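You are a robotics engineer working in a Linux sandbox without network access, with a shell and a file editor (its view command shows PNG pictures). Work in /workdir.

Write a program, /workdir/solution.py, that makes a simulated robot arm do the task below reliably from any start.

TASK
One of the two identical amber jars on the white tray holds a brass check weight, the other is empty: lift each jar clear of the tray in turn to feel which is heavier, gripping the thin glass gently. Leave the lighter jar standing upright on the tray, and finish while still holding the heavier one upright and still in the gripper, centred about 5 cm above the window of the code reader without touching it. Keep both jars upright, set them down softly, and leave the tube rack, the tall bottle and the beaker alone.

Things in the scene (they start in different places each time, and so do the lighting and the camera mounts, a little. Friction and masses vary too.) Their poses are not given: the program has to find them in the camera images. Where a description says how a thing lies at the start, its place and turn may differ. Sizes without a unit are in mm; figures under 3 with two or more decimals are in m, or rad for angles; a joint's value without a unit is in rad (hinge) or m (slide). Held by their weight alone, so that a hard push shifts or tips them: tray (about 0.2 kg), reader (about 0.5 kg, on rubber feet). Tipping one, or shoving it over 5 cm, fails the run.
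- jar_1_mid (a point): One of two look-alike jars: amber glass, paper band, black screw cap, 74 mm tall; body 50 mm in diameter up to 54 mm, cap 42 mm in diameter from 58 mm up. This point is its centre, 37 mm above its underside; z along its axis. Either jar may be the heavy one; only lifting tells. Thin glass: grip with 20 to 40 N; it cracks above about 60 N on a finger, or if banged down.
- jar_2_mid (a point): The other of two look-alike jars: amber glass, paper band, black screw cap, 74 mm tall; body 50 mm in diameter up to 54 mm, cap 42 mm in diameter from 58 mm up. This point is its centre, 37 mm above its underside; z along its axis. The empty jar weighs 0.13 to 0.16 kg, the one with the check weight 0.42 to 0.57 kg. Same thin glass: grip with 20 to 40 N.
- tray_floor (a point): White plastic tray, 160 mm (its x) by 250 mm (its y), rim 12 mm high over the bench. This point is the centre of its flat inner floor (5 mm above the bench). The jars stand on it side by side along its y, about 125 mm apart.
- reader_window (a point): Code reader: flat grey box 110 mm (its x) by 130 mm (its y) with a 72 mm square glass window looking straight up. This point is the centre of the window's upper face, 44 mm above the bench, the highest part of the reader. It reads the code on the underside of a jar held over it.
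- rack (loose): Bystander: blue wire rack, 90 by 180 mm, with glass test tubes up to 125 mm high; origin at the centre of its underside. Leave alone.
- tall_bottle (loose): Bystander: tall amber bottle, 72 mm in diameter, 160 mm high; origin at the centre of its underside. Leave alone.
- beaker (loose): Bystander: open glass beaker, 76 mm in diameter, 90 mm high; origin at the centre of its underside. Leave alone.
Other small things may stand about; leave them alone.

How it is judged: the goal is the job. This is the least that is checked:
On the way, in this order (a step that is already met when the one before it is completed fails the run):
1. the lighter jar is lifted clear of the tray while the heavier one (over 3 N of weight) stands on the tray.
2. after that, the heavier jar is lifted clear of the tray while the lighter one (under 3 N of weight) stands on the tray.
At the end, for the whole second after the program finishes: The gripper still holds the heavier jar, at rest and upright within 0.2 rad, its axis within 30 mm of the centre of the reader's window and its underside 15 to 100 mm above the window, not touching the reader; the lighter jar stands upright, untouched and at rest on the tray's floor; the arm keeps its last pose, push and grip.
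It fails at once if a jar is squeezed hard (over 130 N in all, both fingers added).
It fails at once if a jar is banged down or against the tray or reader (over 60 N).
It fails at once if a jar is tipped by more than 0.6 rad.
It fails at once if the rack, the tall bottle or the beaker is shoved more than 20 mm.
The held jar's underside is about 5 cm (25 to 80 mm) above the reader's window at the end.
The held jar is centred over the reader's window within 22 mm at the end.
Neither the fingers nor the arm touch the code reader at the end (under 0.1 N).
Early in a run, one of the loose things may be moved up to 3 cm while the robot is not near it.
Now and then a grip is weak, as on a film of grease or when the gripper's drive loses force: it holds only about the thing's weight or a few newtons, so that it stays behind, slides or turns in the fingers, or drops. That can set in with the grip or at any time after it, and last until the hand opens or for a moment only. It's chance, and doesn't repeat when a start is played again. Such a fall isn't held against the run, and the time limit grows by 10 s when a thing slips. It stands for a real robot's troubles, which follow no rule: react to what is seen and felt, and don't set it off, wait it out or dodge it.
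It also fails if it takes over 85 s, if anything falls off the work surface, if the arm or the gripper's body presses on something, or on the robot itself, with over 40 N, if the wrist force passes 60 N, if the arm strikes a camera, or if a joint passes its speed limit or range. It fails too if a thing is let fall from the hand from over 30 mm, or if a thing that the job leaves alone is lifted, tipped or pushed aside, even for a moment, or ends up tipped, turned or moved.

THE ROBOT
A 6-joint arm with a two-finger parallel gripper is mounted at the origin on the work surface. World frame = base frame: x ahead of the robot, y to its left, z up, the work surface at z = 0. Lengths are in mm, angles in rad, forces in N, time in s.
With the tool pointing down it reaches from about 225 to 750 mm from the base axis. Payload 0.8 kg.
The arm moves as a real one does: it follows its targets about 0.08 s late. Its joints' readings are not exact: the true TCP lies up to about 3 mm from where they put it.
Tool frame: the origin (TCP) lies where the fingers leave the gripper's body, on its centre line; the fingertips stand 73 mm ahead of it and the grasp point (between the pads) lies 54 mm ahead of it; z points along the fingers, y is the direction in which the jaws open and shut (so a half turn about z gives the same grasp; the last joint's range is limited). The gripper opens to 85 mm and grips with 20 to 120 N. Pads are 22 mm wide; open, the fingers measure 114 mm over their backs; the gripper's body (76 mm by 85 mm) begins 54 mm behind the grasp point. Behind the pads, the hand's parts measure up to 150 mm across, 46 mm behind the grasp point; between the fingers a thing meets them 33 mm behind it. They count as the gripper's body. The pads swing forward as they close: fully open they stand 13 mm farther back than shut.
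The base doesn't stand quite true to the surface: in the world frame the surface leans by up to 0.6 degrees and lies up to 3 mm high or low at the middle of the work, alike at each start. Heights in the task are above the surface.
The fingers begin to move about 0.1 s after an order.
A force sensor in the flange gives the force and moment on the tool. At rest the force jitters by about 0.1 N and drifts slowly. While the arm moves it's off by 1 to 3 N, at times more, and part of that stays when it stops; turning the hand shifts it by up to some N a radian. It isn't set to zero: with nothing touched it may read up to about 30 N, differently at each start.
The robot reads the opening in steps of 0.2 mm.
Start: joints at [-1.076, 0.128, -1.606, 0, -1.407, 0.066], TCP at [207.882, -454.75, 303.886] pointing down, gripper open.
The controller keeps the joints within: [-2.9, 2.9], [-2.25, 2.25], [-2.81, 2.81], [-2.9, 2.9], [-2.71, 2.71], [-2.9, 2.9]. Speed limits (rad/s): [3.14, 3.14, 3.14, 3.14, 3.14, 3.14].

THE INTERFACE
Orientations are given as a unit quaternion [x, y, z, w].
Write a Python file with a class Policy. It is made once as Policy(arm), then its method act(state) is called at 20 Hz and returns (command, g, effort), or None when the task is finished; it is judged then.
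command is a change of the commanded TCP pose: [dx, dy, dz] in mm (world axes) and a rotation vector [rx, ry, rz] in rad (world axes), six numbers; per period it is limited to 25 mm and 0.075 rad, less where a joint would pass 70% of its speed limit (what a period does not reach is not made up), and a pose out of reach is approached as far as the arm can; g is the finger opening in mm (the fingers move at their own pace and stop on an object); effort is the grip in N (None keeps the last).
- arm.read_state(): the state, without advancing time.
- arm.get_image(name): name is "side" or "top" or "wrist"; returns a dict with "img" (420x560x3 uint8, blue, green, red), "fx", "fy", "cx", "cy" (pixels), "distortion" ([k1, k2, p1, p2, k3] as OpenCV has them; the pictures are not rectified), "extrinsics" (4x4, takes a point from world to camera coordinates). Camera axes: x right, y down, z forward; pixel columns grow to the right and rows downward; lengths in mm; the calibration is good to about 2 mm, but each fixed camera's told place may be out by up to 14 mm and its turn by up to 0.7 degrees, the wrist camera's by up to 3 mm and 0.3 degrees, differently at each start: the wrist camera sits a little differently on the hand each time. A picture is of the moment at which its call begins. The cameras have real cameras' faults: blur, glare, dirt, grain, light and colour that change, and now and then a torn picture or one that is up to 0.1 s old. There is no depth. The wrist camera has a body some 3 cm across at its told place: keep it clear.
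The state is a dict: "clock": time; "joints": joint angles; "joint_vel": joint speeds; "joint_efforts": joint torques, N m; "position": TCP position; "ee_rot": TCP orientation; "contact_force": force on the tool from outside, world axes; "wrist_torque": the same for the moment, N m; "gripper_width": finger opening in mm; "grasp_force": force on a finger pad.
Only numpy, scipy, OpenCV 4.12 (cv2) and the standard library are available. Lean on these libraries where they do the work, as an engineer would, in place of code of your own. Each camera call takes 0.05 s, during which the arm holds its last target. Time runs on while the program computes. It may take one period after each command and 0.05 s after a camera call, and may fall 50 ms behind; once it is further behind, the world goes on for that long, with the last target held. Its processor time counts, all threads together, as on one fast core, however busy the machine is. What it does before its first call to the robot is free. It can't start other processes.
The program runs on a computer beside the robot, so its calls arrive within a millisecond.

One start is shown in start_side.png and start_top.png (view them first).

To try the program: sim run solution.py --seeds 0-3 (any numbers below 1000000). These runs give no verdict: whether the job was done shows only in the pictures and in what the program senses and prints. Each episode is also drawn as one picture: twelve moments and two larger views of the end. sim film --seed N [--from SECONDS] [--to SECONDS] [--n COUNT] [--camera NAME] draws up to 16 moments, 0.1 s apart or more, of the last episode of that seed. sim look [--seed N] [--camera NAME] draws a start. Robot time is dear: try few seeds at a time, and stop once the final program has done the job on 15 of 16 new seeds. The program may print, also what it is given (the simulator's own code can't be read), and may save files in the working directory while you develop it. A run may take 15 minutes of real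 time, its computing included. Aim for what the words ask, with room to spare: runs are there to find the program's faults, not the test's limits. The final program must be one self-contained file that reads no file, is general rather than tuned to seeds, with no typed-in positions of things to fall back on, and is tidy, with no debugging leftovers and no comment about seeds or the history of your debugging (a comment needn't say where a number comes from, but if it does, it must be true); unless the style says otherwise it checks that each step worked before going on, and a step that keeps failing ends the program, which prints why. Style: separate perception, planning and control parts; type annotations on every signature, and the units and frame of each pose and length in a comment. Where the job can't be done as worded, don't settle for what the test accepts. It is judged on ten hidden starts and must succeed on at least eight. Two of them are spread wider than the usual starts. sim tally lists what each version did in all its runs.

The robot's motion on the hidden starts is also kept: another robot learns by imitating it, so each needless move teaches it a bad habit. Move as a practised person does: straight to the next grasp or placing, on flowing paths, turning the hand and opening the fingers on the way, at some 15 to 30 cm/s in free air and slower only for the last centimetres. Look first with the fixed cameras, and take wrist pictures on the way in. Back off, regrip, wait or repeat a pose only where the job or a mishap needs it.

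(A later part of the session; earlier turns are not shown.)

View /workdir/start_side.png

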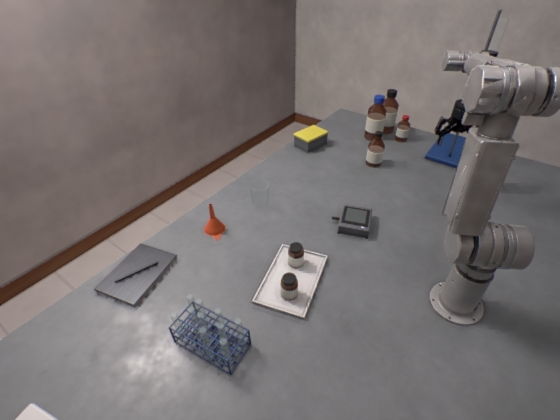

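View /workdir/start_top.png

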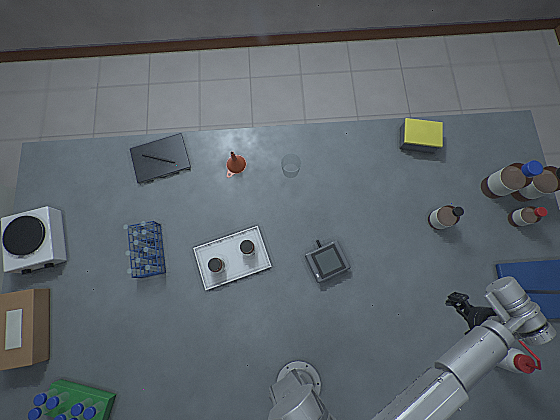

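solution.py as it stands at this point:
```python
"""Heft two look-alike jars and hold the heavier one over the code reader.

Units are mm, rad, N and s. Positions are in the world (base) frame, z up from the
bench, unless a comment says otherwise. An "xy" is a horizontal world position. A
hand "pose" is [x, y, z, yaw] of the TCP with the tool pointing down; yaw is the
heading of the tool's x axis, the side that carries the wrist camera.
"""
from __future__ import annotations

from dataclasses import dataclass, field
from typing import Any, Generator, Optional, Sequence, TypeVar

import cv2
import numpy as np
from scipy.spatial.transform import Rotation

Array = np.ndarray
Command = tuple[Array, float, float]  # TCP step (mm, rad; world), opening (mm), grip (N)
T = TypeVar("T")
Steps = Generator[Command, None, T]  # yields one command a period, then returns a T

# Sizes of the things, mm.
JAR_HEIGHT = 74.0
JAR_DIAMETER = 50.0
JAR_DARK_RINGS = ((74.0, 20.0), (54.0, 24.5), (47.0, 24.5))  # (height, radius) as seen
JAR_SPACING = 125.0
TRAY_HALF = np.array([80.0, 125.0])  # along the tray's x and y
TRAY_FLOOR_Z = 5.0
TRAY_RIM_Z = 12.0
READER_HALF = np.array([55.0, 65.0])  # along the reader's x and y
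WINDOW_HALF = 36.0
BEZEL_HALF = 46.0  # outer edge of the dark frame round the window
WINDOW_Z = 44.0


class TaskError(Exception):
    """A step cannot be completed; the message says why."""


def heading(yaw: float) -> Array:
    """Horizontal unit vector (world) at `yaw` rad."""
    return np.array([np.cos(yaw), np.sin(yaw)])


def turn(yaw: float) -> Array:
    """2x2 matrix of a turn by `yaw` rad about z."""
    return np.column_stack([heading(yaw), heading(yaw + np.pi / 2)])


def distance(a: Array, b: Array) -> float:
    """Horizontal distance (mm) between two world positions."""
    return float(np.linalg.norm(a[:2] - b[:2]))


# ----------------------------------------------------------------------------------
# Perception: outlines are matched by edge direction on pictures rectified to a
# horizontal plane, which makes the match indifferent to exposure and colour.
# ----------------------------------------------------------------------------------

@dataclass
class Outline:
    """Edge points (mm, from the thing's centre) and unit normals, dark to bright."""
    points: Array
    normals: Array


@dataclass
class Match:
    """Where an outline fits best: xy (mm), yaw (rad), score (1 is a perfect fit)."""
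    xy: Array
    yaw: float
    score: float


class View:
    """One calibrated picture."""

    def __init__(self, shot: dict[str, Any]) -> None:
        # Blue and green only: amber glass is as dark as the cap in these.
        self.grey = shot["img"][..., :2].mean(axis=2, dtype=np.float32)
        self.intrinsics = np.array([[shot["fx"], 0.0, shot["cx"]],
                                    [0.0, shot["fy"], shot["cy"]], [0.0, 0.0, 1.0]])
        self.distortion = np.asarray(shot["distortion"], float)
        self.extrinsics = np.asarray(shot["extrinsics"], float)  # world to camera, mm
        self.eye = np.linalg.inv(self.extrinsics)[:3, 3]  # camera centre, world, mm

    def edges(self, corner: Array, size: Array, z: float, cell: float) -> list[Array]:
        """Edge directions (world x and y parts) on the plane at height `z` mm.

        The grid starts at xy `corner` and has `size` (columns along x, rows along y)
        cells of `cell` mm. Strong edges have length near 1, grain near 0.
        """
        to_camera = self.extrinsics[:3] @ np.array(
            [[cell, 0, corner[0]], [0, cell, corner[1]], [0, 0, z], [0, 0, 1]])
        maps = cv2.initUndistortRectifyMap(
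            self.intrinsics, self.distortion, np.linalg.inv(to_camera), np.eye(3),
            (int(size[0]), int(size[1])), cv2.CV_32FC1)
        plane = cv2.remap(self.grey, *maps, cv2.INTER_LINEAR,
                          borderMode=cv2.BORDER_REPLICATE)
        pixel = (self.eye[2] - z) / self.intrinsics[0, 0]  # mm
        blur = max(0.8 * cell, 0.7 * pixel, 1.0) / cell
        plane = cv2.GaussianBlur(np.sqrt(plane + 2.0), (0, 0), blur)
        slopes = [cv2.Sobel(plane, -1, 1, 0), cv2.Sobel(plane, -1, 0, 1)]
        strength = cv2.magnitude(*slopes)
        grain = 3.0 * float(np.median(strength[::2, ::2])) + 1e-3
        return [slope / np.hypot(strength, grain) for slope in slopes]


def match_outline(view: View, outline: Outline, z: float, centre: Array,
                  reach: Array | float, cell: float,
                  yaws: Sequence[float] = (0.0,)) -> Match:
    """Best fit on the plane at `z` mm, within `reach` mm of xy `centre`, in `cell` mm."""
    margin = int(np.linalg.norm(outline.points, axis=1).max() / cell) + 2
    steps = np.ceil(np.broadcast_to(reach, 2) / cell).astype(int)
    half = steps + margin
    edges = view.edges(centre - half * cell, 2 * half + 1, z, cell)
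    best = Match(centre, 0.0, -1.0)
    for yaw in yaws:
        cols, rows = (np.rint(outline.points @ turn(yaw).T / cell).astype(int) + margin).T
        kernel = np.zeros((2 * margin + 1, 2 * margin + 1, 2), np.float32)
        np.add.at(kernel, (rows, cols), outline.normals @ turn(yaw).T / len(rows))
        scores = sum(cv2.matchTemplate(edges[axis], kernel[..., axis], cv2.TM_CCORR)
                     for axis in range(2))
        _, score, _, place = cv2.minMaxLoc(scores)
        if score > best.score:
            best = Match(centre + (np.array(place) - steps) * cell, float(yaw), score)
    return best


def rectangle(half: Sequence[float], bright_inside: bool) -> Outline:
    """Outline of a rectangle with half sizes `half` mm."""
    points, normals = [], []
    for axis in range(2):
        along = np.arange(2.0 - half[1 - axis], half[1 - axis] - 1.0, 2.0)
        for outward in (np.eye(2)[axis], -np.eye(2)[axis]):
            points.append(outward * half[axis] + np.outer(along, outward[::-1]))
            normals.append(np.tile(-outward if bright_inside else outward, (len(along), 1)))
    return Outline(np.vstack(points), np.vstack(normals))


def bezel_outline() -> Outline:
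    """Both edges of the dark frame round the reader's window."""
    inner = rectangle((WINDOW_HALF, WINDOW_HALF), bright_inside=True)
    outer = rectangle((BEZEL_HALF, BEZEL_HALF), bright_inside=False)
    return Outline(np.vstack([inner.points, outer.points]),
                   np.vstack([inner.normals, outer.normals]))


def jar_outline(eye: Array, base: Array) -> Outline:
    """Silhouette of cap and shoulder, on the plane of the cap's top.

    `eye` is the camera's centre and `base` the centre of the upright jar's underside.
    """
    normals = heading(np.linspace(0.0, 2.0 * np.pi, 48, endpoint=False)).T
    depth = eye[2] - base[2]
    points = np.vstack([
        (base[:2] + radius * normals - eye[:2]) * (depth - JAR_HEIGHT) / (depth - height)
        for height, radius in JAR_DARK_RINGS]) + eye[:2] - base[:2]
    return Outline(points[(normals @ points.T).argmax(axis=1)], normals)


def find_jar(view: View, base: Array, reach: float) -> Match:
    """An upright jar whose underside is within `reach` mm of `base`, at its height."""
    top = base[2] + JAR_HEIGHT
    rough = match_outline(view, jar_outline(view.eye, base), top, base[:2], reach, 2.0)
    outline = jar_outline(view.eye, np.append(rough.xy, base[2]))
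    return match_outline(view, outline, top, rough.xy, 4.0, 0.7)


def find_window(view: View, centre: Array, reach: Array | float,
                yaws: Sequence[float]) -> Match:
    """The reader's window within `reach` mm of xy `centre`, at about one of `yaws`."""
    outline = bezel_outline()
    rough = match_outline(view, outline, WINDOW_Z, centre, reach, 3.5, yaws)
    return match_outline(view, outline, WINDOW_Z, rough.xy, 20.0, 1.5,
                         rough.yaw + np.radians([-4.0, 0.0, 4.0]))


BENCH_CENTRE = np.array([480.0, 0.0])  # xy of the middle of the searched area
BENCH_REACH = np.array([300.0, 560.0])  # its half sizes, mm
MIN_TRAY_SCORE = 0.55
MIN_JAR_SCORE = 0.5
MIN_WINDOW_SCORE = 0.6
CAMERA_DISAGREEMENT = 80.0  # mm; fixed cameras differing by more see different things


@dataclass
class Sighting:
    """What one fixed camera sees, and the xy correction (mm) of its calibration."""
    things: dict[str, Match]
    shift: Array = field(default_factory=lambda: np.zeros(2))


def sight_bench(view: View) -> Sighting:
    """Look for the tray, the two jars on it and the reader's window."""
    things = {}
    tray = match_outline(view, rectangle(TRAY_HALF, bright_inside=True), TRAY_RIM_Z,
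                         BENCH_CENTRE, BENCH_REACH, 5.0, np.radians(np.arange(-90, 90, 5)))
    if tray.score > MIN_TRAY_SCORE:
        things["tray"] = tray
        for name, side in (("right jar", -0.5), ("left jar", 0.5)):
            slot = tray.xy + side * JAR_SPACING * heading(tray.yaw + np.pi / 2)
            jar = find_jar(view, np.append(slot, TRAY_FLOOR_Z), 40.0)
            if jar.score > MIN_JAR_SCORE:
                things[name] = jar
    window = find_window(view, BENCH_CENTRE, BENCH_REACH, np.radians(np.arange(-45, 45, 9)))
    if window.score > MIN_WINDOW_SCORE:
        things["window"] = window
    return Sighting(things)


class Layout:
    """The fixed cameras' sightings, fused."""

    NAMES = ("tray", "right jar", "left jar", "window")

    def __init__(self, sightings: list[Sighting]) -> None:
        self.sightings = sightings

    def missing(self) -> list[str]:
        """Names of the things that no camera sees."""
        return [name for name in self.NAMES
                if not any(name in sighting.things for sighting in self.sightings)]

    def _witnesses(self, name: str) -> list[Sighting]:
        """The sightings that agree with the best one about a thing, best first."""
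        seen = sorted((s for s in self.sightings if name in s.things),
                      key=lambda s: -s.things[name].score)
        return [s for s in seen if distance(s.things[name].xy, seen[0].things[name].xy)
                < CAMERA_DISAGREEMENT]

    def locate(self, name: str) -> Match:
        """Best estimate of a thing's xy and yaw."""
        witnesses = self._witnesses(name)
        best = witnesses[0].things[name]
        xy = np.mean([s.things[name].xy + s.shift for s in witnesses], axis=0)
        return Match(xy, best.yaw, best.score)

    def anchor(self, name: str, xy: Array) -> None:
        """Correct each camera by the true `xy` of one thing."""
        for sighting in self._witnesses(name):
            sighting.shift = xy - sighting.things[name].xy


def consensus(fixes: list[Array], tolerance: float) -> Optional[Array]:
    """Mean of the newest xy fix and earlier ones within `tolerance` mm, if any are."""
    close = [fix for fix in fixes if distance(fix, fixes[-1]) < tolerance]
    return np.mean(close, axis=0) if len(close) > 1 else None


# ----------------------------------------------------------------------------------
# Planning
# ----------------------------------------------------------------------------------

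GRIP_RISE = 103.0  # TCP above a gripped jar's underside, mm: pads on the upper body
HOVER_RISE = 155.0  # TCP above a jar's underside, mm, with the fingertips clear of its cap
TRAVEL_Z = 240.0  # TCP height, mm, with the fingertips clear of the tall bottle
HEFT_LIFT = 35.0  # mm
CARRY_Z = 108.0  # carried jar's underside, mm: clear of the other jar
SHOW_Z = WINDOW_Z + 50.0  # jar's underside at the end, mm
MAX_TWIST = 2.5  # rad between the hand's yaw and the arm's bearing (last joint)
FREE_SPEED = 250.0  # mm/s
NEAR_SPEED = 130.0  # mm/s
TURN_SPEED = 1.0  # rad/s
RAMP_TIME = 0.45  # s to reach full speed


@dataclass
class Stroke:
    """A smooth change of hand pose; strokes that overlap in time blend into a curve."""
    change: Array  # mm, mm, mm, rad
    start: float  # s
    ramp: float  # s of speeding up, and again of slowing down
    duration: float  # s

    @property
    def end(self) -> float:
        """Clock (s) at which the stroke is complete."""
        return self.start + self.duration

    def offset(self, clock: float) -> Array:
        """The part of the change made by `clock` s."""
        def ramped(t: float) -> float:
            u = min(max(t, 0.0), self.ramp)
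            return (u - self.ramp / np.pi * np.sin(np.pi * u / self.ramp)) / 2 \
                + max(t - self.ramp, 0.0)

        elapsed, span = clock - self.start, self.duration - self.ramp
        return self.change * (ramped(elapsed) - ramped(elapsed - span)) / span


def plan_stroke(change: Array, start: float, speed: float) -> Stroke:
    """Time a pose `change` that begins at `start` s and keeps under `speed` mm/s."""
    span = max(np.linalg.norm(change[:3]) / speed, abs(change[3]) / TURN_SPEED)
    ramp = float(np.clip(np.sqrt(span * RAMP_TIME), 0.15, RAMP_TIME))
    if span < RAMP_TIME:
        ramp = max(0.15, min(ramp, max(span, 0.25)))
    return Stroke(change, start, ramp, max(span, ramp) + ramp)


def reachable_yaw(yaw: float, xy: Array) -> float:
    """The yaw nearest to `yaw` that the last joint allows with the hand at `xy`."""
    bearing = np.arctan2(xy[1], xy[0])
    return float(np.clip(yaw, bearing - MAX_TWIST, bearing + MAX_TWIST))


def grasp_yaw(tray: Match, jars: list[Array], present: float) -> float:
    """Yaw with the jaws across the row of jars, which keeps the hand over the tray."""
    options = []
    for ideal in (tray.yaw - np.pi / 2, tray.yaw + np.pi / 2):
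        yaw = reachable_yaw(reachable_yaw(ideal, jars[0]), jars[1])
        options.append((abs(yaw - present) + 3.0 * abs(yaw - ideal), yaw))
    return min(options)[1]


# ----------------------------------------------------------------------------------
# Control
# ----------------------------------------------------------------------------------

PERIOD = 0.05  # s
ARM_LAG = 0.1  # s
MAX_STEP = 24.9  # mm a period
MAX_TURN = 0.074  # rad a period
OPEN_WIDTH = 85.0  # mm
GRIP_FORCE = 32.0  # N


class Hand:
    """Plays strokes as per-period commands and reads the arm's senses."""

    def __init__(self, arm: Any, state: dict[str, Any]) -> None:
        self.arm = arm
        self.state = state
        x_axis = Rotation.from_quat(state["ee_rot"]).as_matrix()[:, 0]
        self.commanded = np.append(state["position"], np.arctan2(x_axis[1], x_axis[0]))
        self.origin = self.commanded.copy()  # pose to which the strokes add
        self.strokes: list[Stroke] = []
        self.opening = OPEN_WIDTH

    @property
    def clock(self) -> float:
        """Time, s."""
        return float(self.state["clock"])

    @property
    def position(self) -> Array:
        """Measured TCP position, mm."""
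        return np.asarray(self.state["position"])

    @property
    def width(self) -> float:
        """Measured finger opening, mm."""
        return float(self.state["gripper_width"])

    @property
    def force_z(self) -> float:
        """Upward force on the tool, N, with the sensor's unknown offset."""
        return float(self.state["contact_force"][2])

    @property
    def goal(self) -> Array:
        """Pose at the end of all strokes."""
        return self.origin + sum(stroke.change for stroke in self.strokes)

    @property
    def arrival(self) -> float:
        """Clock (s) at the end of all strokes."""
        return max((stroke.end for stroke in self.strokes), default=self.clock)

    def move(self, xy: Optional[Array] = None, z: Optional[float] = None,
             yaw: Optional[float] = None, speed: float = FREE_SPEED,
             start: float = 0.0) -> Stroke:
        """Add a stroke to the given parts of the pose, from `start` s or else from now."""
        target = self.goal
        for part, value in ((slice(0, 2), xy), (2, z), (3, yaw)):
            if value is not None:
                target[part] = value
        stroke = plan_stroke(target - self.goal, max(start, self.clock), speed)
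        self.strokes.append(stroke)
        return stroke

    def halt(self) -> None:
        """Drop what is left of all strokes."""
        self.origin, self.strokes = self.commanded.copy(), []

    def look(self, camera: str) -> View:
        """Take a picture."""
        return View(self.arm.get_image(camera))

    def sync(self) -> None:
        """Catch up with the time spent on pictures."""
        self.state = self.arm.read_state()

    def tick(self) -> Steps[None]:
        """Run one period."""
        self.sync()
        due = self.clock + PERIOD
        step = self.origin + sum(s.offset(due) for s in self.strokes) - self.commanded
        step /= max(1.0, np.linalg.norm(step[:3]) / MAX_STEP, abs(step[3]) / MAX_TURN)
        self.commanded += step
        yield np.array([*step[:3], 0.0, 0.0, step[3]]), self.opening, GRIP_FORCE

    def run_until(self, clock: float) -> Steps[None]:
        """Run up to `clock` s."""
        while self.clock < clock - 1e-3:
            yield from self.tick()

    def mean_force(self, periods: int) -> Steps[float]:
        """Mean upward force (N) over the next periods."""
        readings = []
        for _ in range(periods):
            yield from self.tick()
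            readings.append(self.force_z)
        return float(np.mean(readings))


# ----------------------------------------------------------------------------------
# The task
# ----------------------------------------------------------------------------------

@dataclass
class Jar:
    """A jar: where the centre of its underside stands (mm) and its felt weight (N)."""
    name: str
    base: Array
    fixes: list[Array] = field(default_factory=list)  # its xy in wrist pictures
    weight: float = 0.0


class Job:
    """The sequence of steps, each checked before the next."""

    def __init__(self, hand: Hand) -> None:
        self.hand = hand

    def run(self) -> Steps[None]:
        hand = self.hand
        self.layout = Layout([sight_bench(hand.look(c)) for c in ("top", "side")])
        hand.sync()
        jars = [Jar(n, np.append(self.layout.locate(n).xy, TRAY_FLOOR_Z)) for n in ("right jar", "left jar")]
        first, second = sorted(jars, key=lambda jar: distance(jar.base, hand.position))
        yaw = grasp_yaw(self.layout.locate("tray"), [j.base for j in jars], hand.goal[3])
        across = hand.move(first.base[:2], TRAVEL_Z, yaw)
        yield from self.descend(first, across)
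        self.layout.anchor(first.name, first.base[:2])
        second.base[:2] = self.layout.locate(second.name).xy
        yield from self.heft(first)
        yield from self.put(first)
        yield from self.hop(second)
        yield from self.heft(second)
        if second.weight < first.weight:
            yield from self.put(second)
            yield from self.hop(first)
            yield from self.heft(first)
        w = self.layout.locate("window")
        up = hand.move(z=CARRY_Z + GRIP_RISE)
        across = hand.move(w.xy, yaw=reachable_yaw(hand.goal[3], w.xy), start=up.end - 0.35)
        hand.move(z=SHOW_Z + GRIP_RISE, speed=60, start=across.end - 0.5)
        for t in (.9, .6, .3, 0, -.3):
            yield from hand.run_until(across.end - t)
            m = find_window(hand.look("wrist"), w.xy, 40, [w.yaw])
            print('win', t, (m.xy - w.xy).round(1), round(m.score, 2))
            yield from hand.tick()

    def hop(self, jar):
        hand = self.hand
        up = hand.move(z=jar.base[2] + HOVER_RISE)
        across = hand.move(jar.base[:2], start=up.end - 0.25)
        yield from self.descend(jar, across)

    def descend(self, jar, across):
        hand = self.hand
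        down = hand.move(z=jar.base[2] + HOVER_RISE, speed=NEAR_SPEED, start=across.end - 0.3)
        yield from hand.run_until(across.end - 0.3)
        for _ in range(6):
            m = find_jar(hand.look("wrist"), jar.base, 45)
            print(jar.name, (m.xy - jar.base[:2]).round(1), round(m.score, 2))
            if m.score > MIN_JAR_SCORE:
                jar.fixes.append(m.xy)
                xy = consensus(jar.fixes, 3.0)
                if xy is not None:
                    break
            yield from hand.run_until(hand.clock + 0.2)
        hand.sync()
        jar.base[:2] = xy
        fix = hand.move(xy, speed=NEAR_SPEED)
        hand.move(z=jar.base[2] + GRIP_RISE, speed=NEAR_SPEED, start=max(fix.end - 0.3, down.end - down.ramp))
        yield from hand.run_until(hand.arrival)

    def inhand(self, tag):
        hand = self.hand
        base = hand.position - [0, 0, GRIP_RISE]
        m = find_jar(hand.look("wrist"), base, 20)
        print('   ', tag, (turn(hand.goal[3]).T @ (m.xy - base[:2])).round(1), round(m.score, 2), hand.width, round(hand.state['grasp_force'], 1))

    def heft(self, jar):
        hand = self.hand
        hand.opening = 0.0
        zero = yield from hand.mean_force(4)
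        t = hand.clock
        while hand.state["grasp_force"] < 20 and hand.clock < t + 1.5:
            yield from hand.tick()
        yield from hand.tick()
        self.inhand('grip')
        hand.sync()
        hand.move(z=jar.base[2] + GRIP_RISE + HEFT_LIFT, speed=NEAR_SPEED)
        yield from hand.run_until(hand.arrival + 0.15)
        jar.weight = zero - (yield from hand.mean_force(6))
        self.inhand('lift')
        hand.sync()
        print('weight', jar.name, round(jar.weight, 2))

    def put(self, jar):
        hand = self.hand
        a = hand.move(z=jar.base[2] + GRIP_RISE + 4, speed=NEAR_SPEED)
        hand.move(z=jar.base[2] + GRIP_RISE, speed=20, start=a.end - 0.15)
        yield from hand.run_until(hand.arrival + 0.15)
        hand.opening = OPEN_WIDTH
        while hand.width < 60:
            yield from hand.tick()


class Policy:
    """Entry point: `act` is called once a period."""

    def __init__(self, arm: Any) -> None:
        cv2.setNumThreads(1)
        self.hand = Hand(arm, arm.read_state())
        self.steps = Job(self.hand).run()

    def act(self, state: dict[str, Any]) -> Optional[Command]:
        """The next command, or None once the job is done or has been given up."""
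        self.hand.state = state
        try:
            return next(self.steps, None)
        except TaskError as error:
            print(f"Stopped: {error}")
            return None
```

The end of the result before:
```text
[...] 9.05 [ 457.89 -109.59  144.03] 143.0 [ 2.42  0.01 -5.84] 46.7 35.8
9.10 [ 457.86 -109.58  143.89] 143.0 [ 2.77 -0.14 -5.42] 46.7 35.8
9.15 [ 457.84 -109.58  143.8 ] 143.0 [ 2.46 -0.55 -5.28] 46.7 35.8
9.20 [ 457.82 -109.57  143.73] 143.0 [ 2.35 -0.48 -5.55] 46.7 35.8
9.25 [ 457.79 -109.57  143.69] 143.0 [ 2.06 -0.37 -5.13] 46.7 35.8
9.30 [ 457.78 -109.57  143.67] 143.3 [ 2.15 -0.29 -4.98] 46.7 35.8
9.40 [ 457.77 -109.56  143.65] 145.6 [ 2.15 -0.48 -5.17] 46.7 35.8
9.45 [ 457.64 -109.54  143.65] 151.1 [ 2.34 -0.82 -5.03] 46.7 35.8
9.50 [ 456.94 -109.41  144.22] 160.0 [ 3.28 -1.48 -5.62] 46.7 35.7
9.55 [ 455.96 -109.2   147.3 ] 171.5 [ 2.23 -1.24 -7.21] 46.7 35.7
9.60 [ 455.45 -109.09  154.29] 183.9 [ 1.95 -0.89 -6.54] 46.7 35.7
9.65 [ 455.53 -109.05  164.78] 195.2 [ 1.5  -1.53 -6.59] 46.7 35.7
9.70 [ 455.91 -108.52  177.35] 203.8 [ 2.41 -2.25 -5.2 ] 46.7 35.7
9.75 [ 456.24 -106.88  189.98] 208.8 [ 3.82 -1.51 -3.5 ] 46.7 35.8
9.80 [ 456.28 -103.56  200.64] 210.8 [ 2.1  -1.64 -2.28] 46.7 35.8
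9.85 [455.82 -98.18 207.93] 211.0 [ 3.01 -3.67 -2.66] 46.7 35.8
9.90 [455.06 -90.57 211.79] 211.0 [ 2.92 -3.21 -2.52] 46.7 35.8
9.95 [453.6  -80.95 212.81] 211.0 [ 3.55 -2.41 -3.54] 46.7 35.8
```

```bash
cd /workdir; python3 - <<'E'
s=open('solution.py').read()
def sub(a,b,new):
    global s
    i=s.index(a);j=s.index(b,i);s=s[:i]+new+s[j:]
s=s.replace("from typing import Any, Generator,","from typing import Any, Callable, Generator,")
s=s.replace('''    """A step cannot be completed; the message says why."""
''','''    """The job cannot be completed; the message says why."""


class Mishap(Exception):
    """A step went wrong but can be tried again; the message says how."""
''')
sub('BENCH_CENTRE = ','def consensus','''def jar_sag(view: View, base: Array) -> float:
    """How far (mm) a held jar appears to hang below `base`, its underside's due place.

    A jar that has turned in the fingers also appears to have risen or sunk.
    """
    def score(sag: float) -> float:
        trial = base - [0.0, 0.0, sag]
        return match_outline(view, jar_outline(view.eye, trial), trial[2] + JAR_HEIGHT,
                             base[:2], 1.0, 1.0).score

    return float(max(np.arange(-12.0, 25.0, 2.0), key=score))


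@dataclass
class Sighting:
    """What one fixed camera sees, and the xy correction (mm) of its calibration."""
    camera: str
    things: dict[str, Match]
    shift: Optional[Array] = None


def sight_bench(camera: str, view: View) -> Sighting:
    """Look for the tray, the two jars on it and the reader's window."""
    things = {}
    tray = match_outline(view, rectangle(TRAY_HALF, bright_inside=True), TRAY_RIM_Z,
                         SEARCH_CENTRE, SEARCH_REACH, 5.0, np.radians(np.arange(-90, 90, 5)))
    if tray.score > MIN_TRAY_SCORE:
        things["tray"] = tray
        for name, side in zip(JAR_NAMES, (-0.5, 0.5)):
            slot = tray.xy + side * JAR_SPACING * heading(tray.yaw + np.pi / 2)
            jar = find_jar(view, np.append(slot, TRAY_FLOOR_Z), 40.0)
            if jar.score > MIN_JAR_SCORE:
                things[name] = jar
    window = find_window(view, SEARCH_CENTRE, SEARCH_REACH, np.radians(np.arange(-45, 45, 9)))
    if window.score > MIN_WINDOW_SCORE:
        things["window"] = window
    return Sighting(camera, things)


class Layout:
    """The fixed cameras' sightings, fused."""

    def __init__(self, sightings: list[Sighting]) -> None:
        self.sightings = sightings

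    def missing(self) -> list[str]:
        """Names of the things that no camera sees."""
        return [name for name in ("tray", *JAR_NAMES, "window")
                if not any(name in sighting.things for sighting in self.sightings)]

    def _witnesses(self, name: str) -> list[Sighting]:
        """The sightings about as clear as the best one and in accord with it, best first."""
        seen = sorted((s for s in self.sightings if name in s.things),
                      key=lambda s: -s.things[name].score)
        best = seen[0].things[name]
        return [s for s in seen if s.things[name].score > best.score - 0.2
                and distance(s.things[name].xy, best.xy) < CAMERA_DISAGREEMENT]

    def locate(self, name: str) -> Match:
        """Best estimate of a thing's xy and yaw, from corrected cameras if any see it."""
        witnesses = self._witnesses(name)
        places = [s.things[name].xy + s.shift for s in witnesses if s.shift is not None] \\
            or [s.things[name].xy for s in witnesses]
        best = witnesses[0].things[name]
        return Match(np.mean(places, axis=0), best.yaw, best.score)

    def anchor(self, name: str, xy: Array) -> None:
        """Correct the cameras not yet corrected by the true `xy` of one thing."""
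        for sighting in self._witnesses(name):
            if sighting.shift is None:
                sighting.shift = xy - sighting.things[name].xy

    def refresh_window(self, views: dict[str, View]) -> bool:
        """Find the window again, as it may have been moved. True if any camera sees it."""
        old = self.locate("window")
        found = {camera: find_window(view, old.xy, 70.0, old.yaw + YAW_TRIALS)
                 for camera, view in views.items()}
        found = {camera: m for camera, m in found.items() if m.score > MIN_WINDOW_SCORE}
        if found:
            for sighting in self.sightings:
                sighting.things.pop("window", None)
                if sighting.camera in found:
                    sighting.things["window"] = found[sighting.camera]
        return bool(found)

    def on_tray(self, xy: Array) -> bool:
        """Whether `xy` lies inside the tray's rim."""
        tray = self.locate("tray")
        return bool(np.all(np.abs((xy - tray.xy) @ turn(tray.yaw)) < TRAY_HALF))


''')
s=s.replace('''@dataclass
class Outline:''','''FIXED_CAMERAS = ("top", "side")
JAR_NAMES = ("right jar", "left jar")
SEARCH_CENTRE = np.array([480.0, 0.0])  # xy of the middle of the area ahead of the arm
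SEARCH_REACH = np.array([300.0, 560.0])  # that area's half sizes, mm
YAW_TRIALS = np.radians([-9.0, 0.0, 9.0])
MIN_TRAY_SCORE = 0.55
MIN_JAR_SCORE = 0.5
MIN_LOST_JAR_SCORE = 0.7  # stricter: the jar may no longer be upright
MIN_WINDOW_SCORE = 0.6
MIN_HALF_HIDDEN_SCORE = 0.42  # the window, seen past the held jar
CAMERA_DISAGREEMENT = 80.0  # mm; fixed cameras differing by more see different things


@dataclass
class Outline:''')
s=s.replace("READER_HALF = np.array([55.0, 65.0])  # along the reader's x and y\n","").replace("JAR_DIAMETER = 50.0\n","")
sub('def plan_stroke','def reachable_yaw','''def plan_stroke(change: Array, start: float, speed: float) -> Stroke:
    """Time a pose `change` that begins at `start` s and keeps under `speed` mm/s."""
    length = max(float(np.linalg.norm(change[:3])), speed * abs(change[3]) / TURN_SPEED)
    ramp = float(np.clip(np.sqrt(length / ACCELERATION), *RAMP_TIMES))
    return Stroke(change, start, ramp, max(length / speed, ramp) + ramp)


''')
s=s.replace("RAMP_TIME = 0.45  # s to reach full speed\n","ACCELERATION = 800.0  # mm/s^2, mean\nRAMP_TIMES = (0.15, 0.45)  # s, least and most, to reach full speed\n")
s=s.replace("TURN_SPEED = 1.0","CREEP_SPEED = 15.0  # mm/s, when feeling for the tray\nTURN_SPEED = 1.0")
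sub('def grasp_yaw','# -----','''def grasp_yaw(row: float, places: list[Array], present: float) -> float:
    """Yaw, near `present`, with the jaws across a `row` (heading, rad) of things.

    The hand is then narrowest along the row, and over the tray it stays inside the rim.
    """
    options = []
    for ideal in row + np.pi * np.arange(-2, 3):
        yaw = ideal
        for xy in places:
            yaw = reachable_yaw(yaw, xy)
        options.append((abs(yaw - present) + 3.0 * abs(yaw - ideal), yaw))
    return min(options)[1]


''')
sub('    def halt','    def look','''    def halt(self) -> None:
        """Stop dead where the hand is, as on a contact."""
        self.origin, self.strokes = self.commanded.copy(), []
        self.origin[2] = self.position[2]

    def brake(self) -> None:
        """Give up the strokes and slow to rest."""
        ramp = RAMP_TIMES[0]
        velocity = (self._planned(self.clock + PERIOD) - self._planned(self.clock)) / PERIOD
        tail = Stroke(velocity * ramp, self.clock - ramp, ramp, 2.0 * ramp)
        self.origin, self.strokes = self.commanded - tail.offset(self.clock), [tail]

    def _planned(self, clock: float) -> Array:
        """Pose due at `clock` s."""
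        return self.origin + sum(stroke.offset(clock) for stroke in self.strokes)

''')
sub('    def look','    def mean_force','''    def look(self, camera: str) -> View:
        """Take a picture."""
        shot = self.arm.get_image(camera)
        self.state = self.arm.read_state()
        return View(shot)

    def tick(self) -> Steps[None]:
        """Run one period."""
        self.state = self.arm.read_state()
        step = self._planned(self.clock + PERIOD) - self.commanded
        step /= max(1.0, np.linalg.norm(step[:3]) / MAX_STEP, abs(step[3]) / MAX_TURN)
        self.commanded += step
        yield np.array([*step[:3], 0.0, 0.0, step[3]]), self.opening, GRIP_FORCE

    def run_until(self, clock: float,
                  stop: Optional[Callable[[], bool]] = None) -> Steps[bool]:
        """Run up to `clock` s. True if `stop` ended the run before that."""
        while self.clock < clock - 1e-3:
            yield from self.tick()
            if stop is not None and stop():
                return True
        return False

''')
s=s.replace('''    @property
    def force_z''','''    @property
    def squeeze(self) -> float:
        """Force on a finger pad, N."""
        return float(self.state["grasp_force"])

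    @property
    def force_z''')
s=s.replace("        return max((stroke.end for stroke in self.strokes), default=self.clock)","        return max([self.clock] + [stroke.end for stroke in self.strokes])")
sub('@dataclass\nclass Jar:','class Policy','''BODY_WIDTHS = (44.0, 54.0)  # finger opening, mm, with the pads on a jar's body
EMPTY_WIDTH = 30.0  # mm; below it the fingers hold nothing
RELEASED_WIDTH = 60.0  # mm
MIN_SQUEEZE = 20.0  # N
WEAK_PERIODS = 4  # periods below MIN_SQUEEZE after which the grip counts as failing
MAX_SAG = 5.0  # mm that a jar may seem to have moved in the fingers
WORST_SAG = (24.0, 42.0)  # mm that a jar can hang low, held by its body or by its cap
TOUCH_FORCE = 2.5  # N
BUMP_FORCE = 12.0  # N
MIN_WEIGHT_GAP = 1.3  # N; half the least true difference between the jars
MAX_LOOKS = 6
MAX_MISHAPS = 5


@dataclass
class Jar:
    """A jar: where the centre of its underside stands (mm) and its felt weight (N)."""
    name: str
    base: Array
    fixes: list[Array] = field(default_factory=list)  # recent measurements of its xy
    weight: Optional[float] = None


@dataclass
class Grip:
    """How a jar sat in the hand when the fingers closed."""
    unloaded: float  # upward force reading without the jar, N
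    offset: Array  # jar's axis as the wrist camera saw it, from the TCP, hand frame, mm
    weak_periods: int = 0


class Job:
    """The sequence of steps, each checked before the next."""

    def __init__(self, hand: Hand) -> None:
        self.hand = hand
        self.layout = Layout([])
        self.jars: list[Jar] = []
        self.yaw = 0.0  # hand yaw for the next grasp
        self.grip = Grip(0.0, np.zeros(2))

    def run(self) -> Steps[None]:
        """Weigh each jar in turn, then show the heavier one to the reader."""
        yield from self.survey()
        mishaps = 0
        while True:
            jar = self.next_jar()
            try:
                yield from self.approach(jar)
                yield from self.close_on(jar)
                if jar.weight is None:
                    yield from self.weigh(jar)
                if self.heavier() is jar:
                    yield from self.show(jar)
                    print(f"Done: the {jar.name} is held over the reader.")
                    return
                yield from self.set_down(jar)
            except Mishap as mishap:
                mishaps += 1
                if mishaps > MAX_MISHAPS:
                    raise TaskError(f"too many mishaps, the last: {mishap}") from mishap
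                print(f"Recovering at {self.hand.clock:.1f} s: {mishap}.")
                yield from self.recover(jar)

    def heavier(self) -> Optional[Jar]:
        """The heavier jar, once both have been weighed."""
        if any(jar.weight is None for jar in self.jars):
            return None
        return max(self.jars, key=lambda jar: jar.weight)

    def next_jar(self) -> Jar:
        """The nearest jar not yet weighed, or else the heavier one."""
        return self.heavier() or min((jar for jar in self.jars if jar.weight is None),
                                     key=lambda jar: distance(jar.base, self.hand.position))

    def survey(self) -> Steps[None]:
        """Find everything with the fixed cameras."""
        hand = self.hand
        for _ in range(MAX_LOOKS):
            self.layout = Layout([sight_bench(c, hand.look(c)) for c in FIXED_CAMERAS])
            if not self.layout.missing():
                break
            yield from hand.tick()
        else:
            raise TaskError(f"cannot see: {', '.join(self.layout.missing())}")
        self.jars = [Jar(name, np.append(self.layout.locate(name).xy, TRAY_FLOOR_Z))
                     for name in JAR_NAMES]
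        self.yaw = grasp_yaw(self.layout.locate("tray").yaw + np.pi / 2,
                             [jar.base for jar in self.jars], hand.goal[3])
        yield from hand.tick()

    def approach(self, jar: Jar) -> Steps[None]:
        """Bring the open fingers round a jar, correcting by wrist pictures on the way."""
        hand = self.hand
        hover, start = jar.base[2] + HOVER_RISE, hand.clock
        if hand.goal[2] < hover:
            start = hand.move(z=hover).end - 0.25
        across = hand.move(jar.base[:2], min(hand.goal[2], TRAVEL_Z), self.yaw, start=start)
        down = hand.move(z=hover, speed=NEAR_SPEED, start=across.end - 0.3)
        yield from hand.run_until(across.end - 0.3)
        xy = yield from self.confirm(
            lambda view: find_jar(view, jar.base, 45.0), MIN_JAR_SCORE, jar.fixes, 4.5)
        if xy is None:
            raise Mishap(f"the wrist camera does not find the {jar.name}")
        self.note_place(jar, xy)
        shift = hand.move(xy, speed=NEAR_SPEED)
        hand.move(z=jar.base[2] + GRIP_RISE, speed=NEAR_SPEED,
                  start=max(shift.end - 0.3, down.end - down.ramp))
        free = hand.force_z
        if (yield from hand.run_until(hand.arrival, lambda: hand.force_z > free + BUMP_FORCE)):
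            hand.halt()
            raise Mishap(f"the hand met something on the way down to the {jar.name}")

    def confirm(self, find: Callable[[View], Match], min_score: float, fixes: list[Array],
                tolerance: float) -> Steps[Optional[Array]]:
        """Take wrist pictures until one agrees with an earlier xy fix; None if none does."""
        for _ in range(MAX_LOOKS):
            match = find(self.hand.look("wrist"))
            if match.score > min_score:
                fixes.append(match.xy)
                xy = consensus(fixes, tolerance)
                if xy is not None:
                    return xy
            yield from self.hand.run_until(self.hand.clock + 0.15)
        return None

    def note_place(self, jar: Jar, xy: Array) -> None:
        """Record a jar's `xy`; the first such fix also corrects the fixed cameras."""
        jar.base[:2] = xy
        other = next(j for j in self.jars if j is not jar)
        if not other.fixes:
            self.layout.anchor(jar.name, xy)
            other.base[:2] = self.layout.locate(other.name).xy
            other.fixes = [other.base[:2].copy()]

    def close_on(self, jar: Jar) -> Steps[None]:
        """Grip the jar gently and note how it sits in the hand."""
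        hand = self.hand
        hand.opening = 0.0
        yield from hand.tick()
        unloaded = yield from hand.mean_force(4)  # the pads have not reached the jar yet
        firm = yield from hand.run_until(hand.clock + 0.8, lambda: hand.squeeze > MIN_SQUEEZE)
        if distance(hand.position, hand.goal) > 5.0:
            raise TaskError(f"the {jar.name} is out of reach")
        self.grip = Grip(unloaded, np.zeros(2))
        if not firm or not BODY_WIDTHS[0] < hand.width < BODY_WIDTHS[1]:
            hand.opening = OPEN_WIDTH
            raise Mishap(f"no firm grip on the {jar.name}")
        seen = find_jar(hand.look("wrist"), hand.position - [0.0, 0.0, GRIP_RISE], 6.0)
        self.grip.offset = (seen.xy - hand.position[:2]) @ turn(hand.commanded[3])
        jar.fixes = [jar.base[:2].copy()]

    def feel_grip(self) -> bool:
        """Watch a held jar for one period; raises if it is slipping, else False."""
        hand, grip = self.hand, self.grip
        grip.weak_periods = grip.weak_periods + 1 if hand.squeeze < MIN_SQUEEZE else 0
        if hand.width < BODY_WIDTHS[0]:
            raise Mishap("the jar's body slipped out of the pads")
        if grip.weak_periods >= WEAK_PERIODS:
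            raise Mishap("the grip has lost its force")
        return False

    def inspect_grip(self) -> None:
        """Check by wrist picture (and by a second one if not) that the jar has not moved."""
        hand = self.hand
        for _ in range(2):
            view = hand.look("wrist")
            offset = np.append(turn(hand.commanded[3]) @ self.grip.offset, -GRIP_RISE)
            sag = jar_sag(view, hand.position + offset)
            if abs(sag) <= MAX_SAG:
                return
        raise Mishap(f"the jar has moved about {sag:.0f} mm in the fingers")

    def weigh(self, jar: Jar) -> Steps[None]:
        """Lift the jar clear, hold it still and feel its weight."""
        hand = self.hand
        hand.move(z=jar.base[2] + GRIP_RISE + HEFT_LIFT, speed=NEAR_SPEED)
        yield from hand.run_until(hand.arrival + 2 * ARM_LAG, self.feel_grip)
        loaded = yield from hand.mean_force(5)
        self.feel_grip()
        self.inspect_grip()
        jar.weight = self.grip.unloaded - loaded
        print(f"The {jar.name} feels {jar.weight:.1f} N.")
        if self.heavier() and np.ptp([j.weight for j in self.jars]) < MIN_WEIGHT_GAP:
            for each in self.jars:
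                each.weight = None
            raise Mishap("the jars feel too much alike")

    def touching(self) -> bool:
        """Whether something bears the held jar and a little more."""
        return self.hand.force_z > self.grip.unloaded + TOUCH_FORCE

    def set_down(self, jar: Jar) -> Steps[None]:
        """Put a well-held jar back at the height it was taken from, and let go."""
        hand = self.hand
        standing = jar.base[2] + GRIP_RISE
        down = hand.move(z=standing + 3.0, speed=NEAR_SPEED)
        hand.move(z=standing - 0.5, speed=CREEP_SPEED, start=down.end - 0.15)
        if (yield from hand.run_until(hand.arrival + ARM_LAG,
                                      lambda: self.feel_grip() or self.touching())):
            hand.halt()
            if hand.position[2] > standing + MAX_SAG:
                raise Mishap(f"the {jar.name} seemed to touch down early")
        elif hand.force_z < self.grip.unloaded - jar.weight / 2:
            yield from self.feel_down(standing - 4.0)
        yield from self.release()

    def feel_down(self, lowest: float) -> Steps[None]:
        """Creep down until the jar touches or is lost, at most to TCP height `lowest` mm."""
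        hand = self.hand
        hand.move(z=lowest, speed=CREEP_SPEED)
        yield from hand.run_until(hand.arrival + ARM_LAG,
                                  lambda: self.touching() or hand.width < EMPTY_WIDTH)
        hand.halt()

    def release(self) -> Steps[None]:
        """Open the fingers until they are clear of a jar."""
        hand = self.hand
        hand.opening = OPEN_WIDTH
        if not (yield from hand.run_until(hand.clock + 2.0,
                                          lambda: hand.width > RELEASED_WIDTH)):
            raise TaskError("the fingers do not open")

    def show(self, jar: Jar) -> Steps[None]:
        """Carry the held jar to the reader and hold it still over the window."""
        hand = self.hand
        fresh = self.layout.refresh_window({c: hand.look(c) for c in FIXED_CAMERAS})
        window = self.layout.locate("window")
        over_reader = jar.base[2] == WINDOW_Z
        up = hand.move(z=(SHOW_Z if over_reader else CARRY_Z) + GRIP_RISE)
        across = hand.move(window.xy, yaw=reachable_yaw(hand.goal[3], window.xy),
                           start=up.end - 0.3)
        hand.move(z=SHOW_Z + GRIP_RISE, speed=NEAR_SPEED, start=across.end - 0.4)
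        yield from hand.run_until(across.end - 0.3, self.feel_grip)
        xy = yield from self.confirm(
            lambda view: find_window(view, window.xy, 45.0, window.yaw + YAW_TRIALS),
            MIN_HALF_HIDDEN_SCORE, [window.xy] if fresh else [], 6.0)
        if xy is not None:
            hand.move(xy, speed=NEAR_SPEED)
        elif not fresh:
            raise TaskError("no camera sees the reader's window any more")
        yield from hand.run_until(hand.arrival + 2 * ARM_LAG, self.feel_grip)
        self.inspect_grip()
        if np.linalg.norm(hand.position - hand.goal[:3]) > 8.0:
            raise TaskError("the reader is out of reach")

    def recover(self, jar: Jar) -> Steps[None]:
        """Get to open fingers with the jar standing at a known place."""
        hand = self.hand
        hand.brake()
        if hand.opening < OPEN_WIDTH:
            yield from self.put_back(jar)
        yield from self.release()
        yield from self.find_again(jar)

    def put_back(self, jar: Jar) -> Steps[None]:
        """Return a jar that may hang low to where it stood, unless it drops first."""
        hand = self.hand

        def dropped() -> bool:
            return hand.width < EMPTY_WIDTH

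        if (yield from hand.run_until(hand.arrival + ARM_LAG, dropped)):
            return
        standing = jar.base[2] + GRIP_RISE
        if distance(hand.goal, jar.base) > 15.0:
            up = hand.move(z=CARRY_Z + GRIP_RISE + WORST_SAG[0])
            hand.move(jar.base[:2], yaw=self.yaw, start=up.end - 0.15)
            if (yield from hand.run_until(hand.arrival, dropped)):
                hand.brake()
                return
        sag = WORST_SAG[hand.width < BODY_WIDTHS[0]]
        hand.move(z=min(hand.goal[2], standing + sag), speed=NEAR_SPEED)
        if (yield from hand.run_until(hand.arrival, lambda: dropped() or self.touching())):
            hand.halt()
        yield from self.feel_down(standing - 1.0)

    def find_again(self, jar: Jar) -> Steps[None]:
        """Rise and find the jar, upright on the tray, the bench or the reader."""
        hand = self.hand
        other = next(j for j in self.jars if j is not jar)
        for height in (jar.base[2] + HOVER_RISE, TRAVEL_Z, TRAVEL_Z + 50.0):
            hand.move(z=max(height, hand.goal[2]))
            yield from hand.run_until(hand.arrival + ARM_LAG)
            view, below = hand.look("wrist"), hand.position[:2]
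            found = [(find_jar(view, np.append(below, z), reach), z)
                     for z in (TRAY_FLOOR_Z, WINDOW_Z) for reach in (45.0, 110.0)]
            found = [(match, z) for match, z in found if match.score > MIN_LOST_JAR_SCORE
                     and distance(match.xy, other.base) > 40.0]
            if found:
                break
        else:
            raise TaskError(f"the {jar.name} is not to be found upright")
        match, z = max(found, key=lambda each: each[0].score)
        jar.base, jar.fixes = np.append(match.xy, z), [match.xy]
        neighbour = other.base[:2]
        if z == TRAY_FLOOR_Z and not self.layout.on_tray(match.xy):
            if jar is not self.heavier():
                raise TaskError(f"the {jar.name} has left the tray")
            jar.base[2] = 0.0
            neighbour = min(neighbour, self.layout.locate("window").xy,
                            key=lambda xy: distance(xy, match.xy))
        if jar is self.heavier() and distance(neighbour, match.xy) < 140.0:
            dx, dy = neighbour - match.xy
            self.yaw = grasp_yaw(np.arctan2(dy, dx), [match.xy], hand.goal[3])
        elif jar is self.heavier():
            self.yaw = reachable_yaw(hand.goal[3], match.xy)


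''')
open('solution.py','w').write(s)
E
cat >> dev/rec_tail.py <<'E'
def _wrap(n):
    f=globals()[n]
    def g(*a,**k):
        r=f(*a,**k)
        if a[0].eye[2]<600 or (n=='find_window' and np.isscalar(a[2])): print('    .',n,(r if n=='jar_sag' else ((r.xy-a[1][:2]).round(1),round(r.score,2))),'z',round(a[0].eye[2]))
        return r
    globals()[n]=g
for _n in('find_jar','find_window','jar_sag'):_wrap(_n)
E
cat solution.py dev/rec_tail.py > dev/rec.py; sim run dev/rec.py --seeds 4-9
```

```text
seed 4: ran (18.12 s, 0.17 s of it while the program computed)
  peaks (forces smoothed over 0.04 s; joint_speed as a share of its limit): {'wrist_N': 6.52, 'joint_speed': 0.29}
  printed:
        . find_jar (array([ 7.4, -8. ]), 0.97) z 314
        . find_jar (array([ 7.3, -7.3]), 0.97) z 309
        . find_jar (array([ 0. , -3.3]), 0.58) z 179
        . jar_sag 2.0 z 214
    The right jar feels 5.8 N.
        . find_jar (array([ 0. , -1.3]), 0.9) z 232
        . find_jar (array([ 4.8, -3.4]), 0.39) z 179
        . jar_sag 2.0 z 215
    The left jar feels 2.4 N.
        . find_jar (array([2., 0.]), 0.98) z 232
        . find_jar (array([ 0. , -3.3]), 0.58) z 179
        . find_window (array([ 8.5, -7. ]), 0.89) z 1187
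        . find_window (array([12.5,  3.5]), 0.3) z 868
        . find_window (array([ 5. , -5.5]), 0.72) z 281
        . find_window (array([ 5. , -5.5]), 0.64) z 269
        . jar_sag 0.0 z 269
    Done: the right jar is held over the reader.
    /workdir/data/r_24167291155.pkl
seed 5: ran (14.02 s, 0.12 s of it while the program computed)
  peaks (forces smoothed over 0.04 s; joint_speed as a share of its limit): {'wrist_N': 6.45, 'joint_speed': 0.29}
  printed:
        . find_jar (array([  1.3, -12.7]), 0.96) z 318
        . find_jar (array([  1.3, -12. ]), 0.98) z 310
        . find_jar (array([-0.1, -5.4]), 0.66) z 179
        . jar_sag 0.0 z 215
    The right jar feels 1.6 N.
        . find_jar (array([ 0. , -2.7]), 0.95) z 231
        . find_jar (array([ 0. , -3.4]), 0.66) z 179
        . jar_sag 0.0 z 215
    The left jar feels 5.1 N.
        . find_window (array([0., 9.]), 0.84) z 1177
        . find_window (array([-3.5, 15.5]), 0.92) z 863
        . find_window (array([ -1.5, -34.5]), 0.32) z 281
        . find_window (array([-0.5,  5. ]), 0.33) z 269
        . find_window (array([-0.5,  5. ]), 0.38) z 268
        . find_window (array([-0.5,  5. ]), 0.37) z 268
        . find_window (array([-0.5,  5. ]), 0.39) z 268
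        . find_window (array([-0.5,  5. ]), 0.39) z 268
        . jar_sag -4.0 z 268
    Done: the left jar is held over the reader.
    /workdir/data/r_24161490982.pkl
seed 6: ran (14.87 s, 0.12 s of it while the program computed)
  peaks (forces smoothed over 0.04 s; joint_speed as a share of its limit): {'wrist_N': 7.44, 'joint_speed': 0.24}
  printed:
        . find_jar (array([ 0.7, -3.3]), 0.96) z 314
        . find_jar (array([ 0.7, -3.3]), 0.94) z 309
        . find_jar (array([ 0., -2.]), 0.76) z 179
        . jar_sag 0.0 z 215
    The right jar feels 1.7 N.
        . find_jar (array([ 1.3, -2. ]), 0.93) z 231
        . find_jar (array([-0.7,  0.7]), 0.7) z 179
        . jar_sag 0.0 z 214
    The left jar feels 5.3 N.
        . find_window (array([21., -2.]), 0.83) z 1185
        . find_window (array([26. ,  3.5]), 0.86) z 857
        . find_window (array([-1.5,  0. ]), 0.69) z 282
        . jar_sag 0.0 z 268
    Done: the left jar is held over the reader.
    /workdir/data/r_24160758548.pkl
seed 7: ran (13.62 s, 0.17 s of it while the program computed)
  peaks (forces smoothed over 0.04 s; joint_speed as a share of its limit): {'wrist_N': 7.27, 'joint_speed': 0.27}
  printed:
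        . find_jar (array([-1.3, -9.4]), 0.98) z 316
        . find_jar (array([-1.3, -9.4]), 0.98) z 307
        . find_jar (array([ 1.3, -2.7]), 0.75) z 179
        . jar_sag 0.0 z 215
    The right jar feels 2.3 N.
        . find_jar (array([ 0., -4.]), 0.89) z 231
        . find_jar (array([ 1.3, -0.6]), 0.68) z 179
        . jar_sag 0.0 z 215
    The left jar feels 5.6 N.
        . find_window (array([-14. ,  -5.5]), 0.91) z 1174
        . find_window (array([-10.5,   9. ]), 0.82) z 863
        . find_window (array([5., 0.]), 0.41) z 281
        . find_window (array([5., 2.]), 0.52) z 269
        . jar_sag 0.0 z 269
    Done: the left jar is held over the reader.
    /workdir/data/r_24160294208.pkl
seed 8: ran (14.62 s, 0.12 s of it while the program computed)
  peaks (forces smoothed over 0.04 s; joint_speed as a share of its limit): {'wrist_N': 7.21, 'joint_speed': 0.23}
  printed:
        . find_jar (array([3.3, 9.4]), 0.95) z 314
        . find_jar (array([ 4., 10.]), 0.96) z 308
        . find_jar (array([ 1.9, -0.7]), 0.69) z 179
        . jar_sag 0.0 z 215
    The right jar feels 2.3 N.
        . find_jar (array([ 0.7, -2. ]), 0.92) z 231
        . find_jar (array([2., 0.]), 0.7) z 179
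        . jar_sag 0.0 z 215
    The left jar feels 5.7 N.
        . find_window (array([15.5, -1.5]), 0.95) z 1190
        . find_window (array([-66.5, -65. ]), 0.22) z 882
        . find_window (array([0., 0.]), 0.73) z 281
        . jar_sag 2.0 z 268
    Done: the left jar is held over the reader.
    /workdir/data/r_24180209441.pkl
seed 9: ran (17.37 s, 0.12 s of it while the program computed)
  peaks (forces smoothed over 0.04 s; joint_speed as a share of its limit): {'wrist_N': 6.1, 'joint_speed': 0.21}
  printed:
        . find_jar (array([  1.3, -28.8]), 0.94) z 315
        . find_jar (array([  1.3, -28.8]), 0.94) z 309
        . find_jar (array([ 0.6, -2. ]), 0.5) z 179
        . jar_sag 0.0 z 215
    The right jar feels 4.4 N.
        . find_jar (array([0. , 0.7]), 0.74) z 232
        . find_jar (array([-0.2,  0. ]), 0.48) z 179
        . jar_sag 0.0 z 215
    The left jar feels 1.9 N.
        . find_jar (array([0.7, 0. ]), 0.94) z 231
        . find_jar (array([ 0.6, -2.7]), 0.5) z 179
        . find_window (array([29.5, 26. ]), 0.83) z 1196
        . find_window (array([ 5. , 47.5]), 0.93) z 858
        . find_window (array([  7. , -24.5]), 0.25) z 282
        . find_window (array([-3.5,  8.5]), 0.47) z 271
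        . find_window (array([-3.5,  8.5]), 0.48) z 268
        . jar_sag -2.0 z 268
    Done: the right jar is held over the reader.
    /workdir/data/r_24181797939.pkl
seed 4 drawn, picture: /workdir/pics/film_30_4.png
seed 5 drawn, picture: /workdir/pics/film_30_5.png
seed 6 drawn, picture: /workdir/pics/film_30_6.png
seed 7 drawn, picture: /workdir/pics/film_30_7.png
seed 8 drawn, picture: /workdir/pics/film_30_8.png
seed 9 drawn, picture: /workdir/pics/film_30_9.png
6 run
```

```bash
cd /workdir; cat > dev/m4.py <<'E'
import pickle,glob,cv2,numpy as np,sys
rows=[]
for f,idx in(('24167291155',(2,5,-1)),('24161490982',(2,5,-1)),('24181797939',(2,5,-1))):
    log,im=pickle.load(open('data/r_%s.pkl'%f,'rb'));w=[v for v in im if v['name']=='wrist']
    n=lambda o:(255*(o/np.percentile(o,99.5)).clip(0,1)**.8).astype(np.uint8)
    print(np.percentile(w[-1]['img'],(1,50,99)))
    rows.append(np.hstack([n(w[i]['img']) for i in idx]))
cv2.imwrite('pics/m.png',np.vstack(rows))
E
python3 dev/m4.py
```

View /workdir/pics/m.png

```text
[  0. 147. 191.]
[ 0. 21. 31.]
[ 25. 113. 185.]
```

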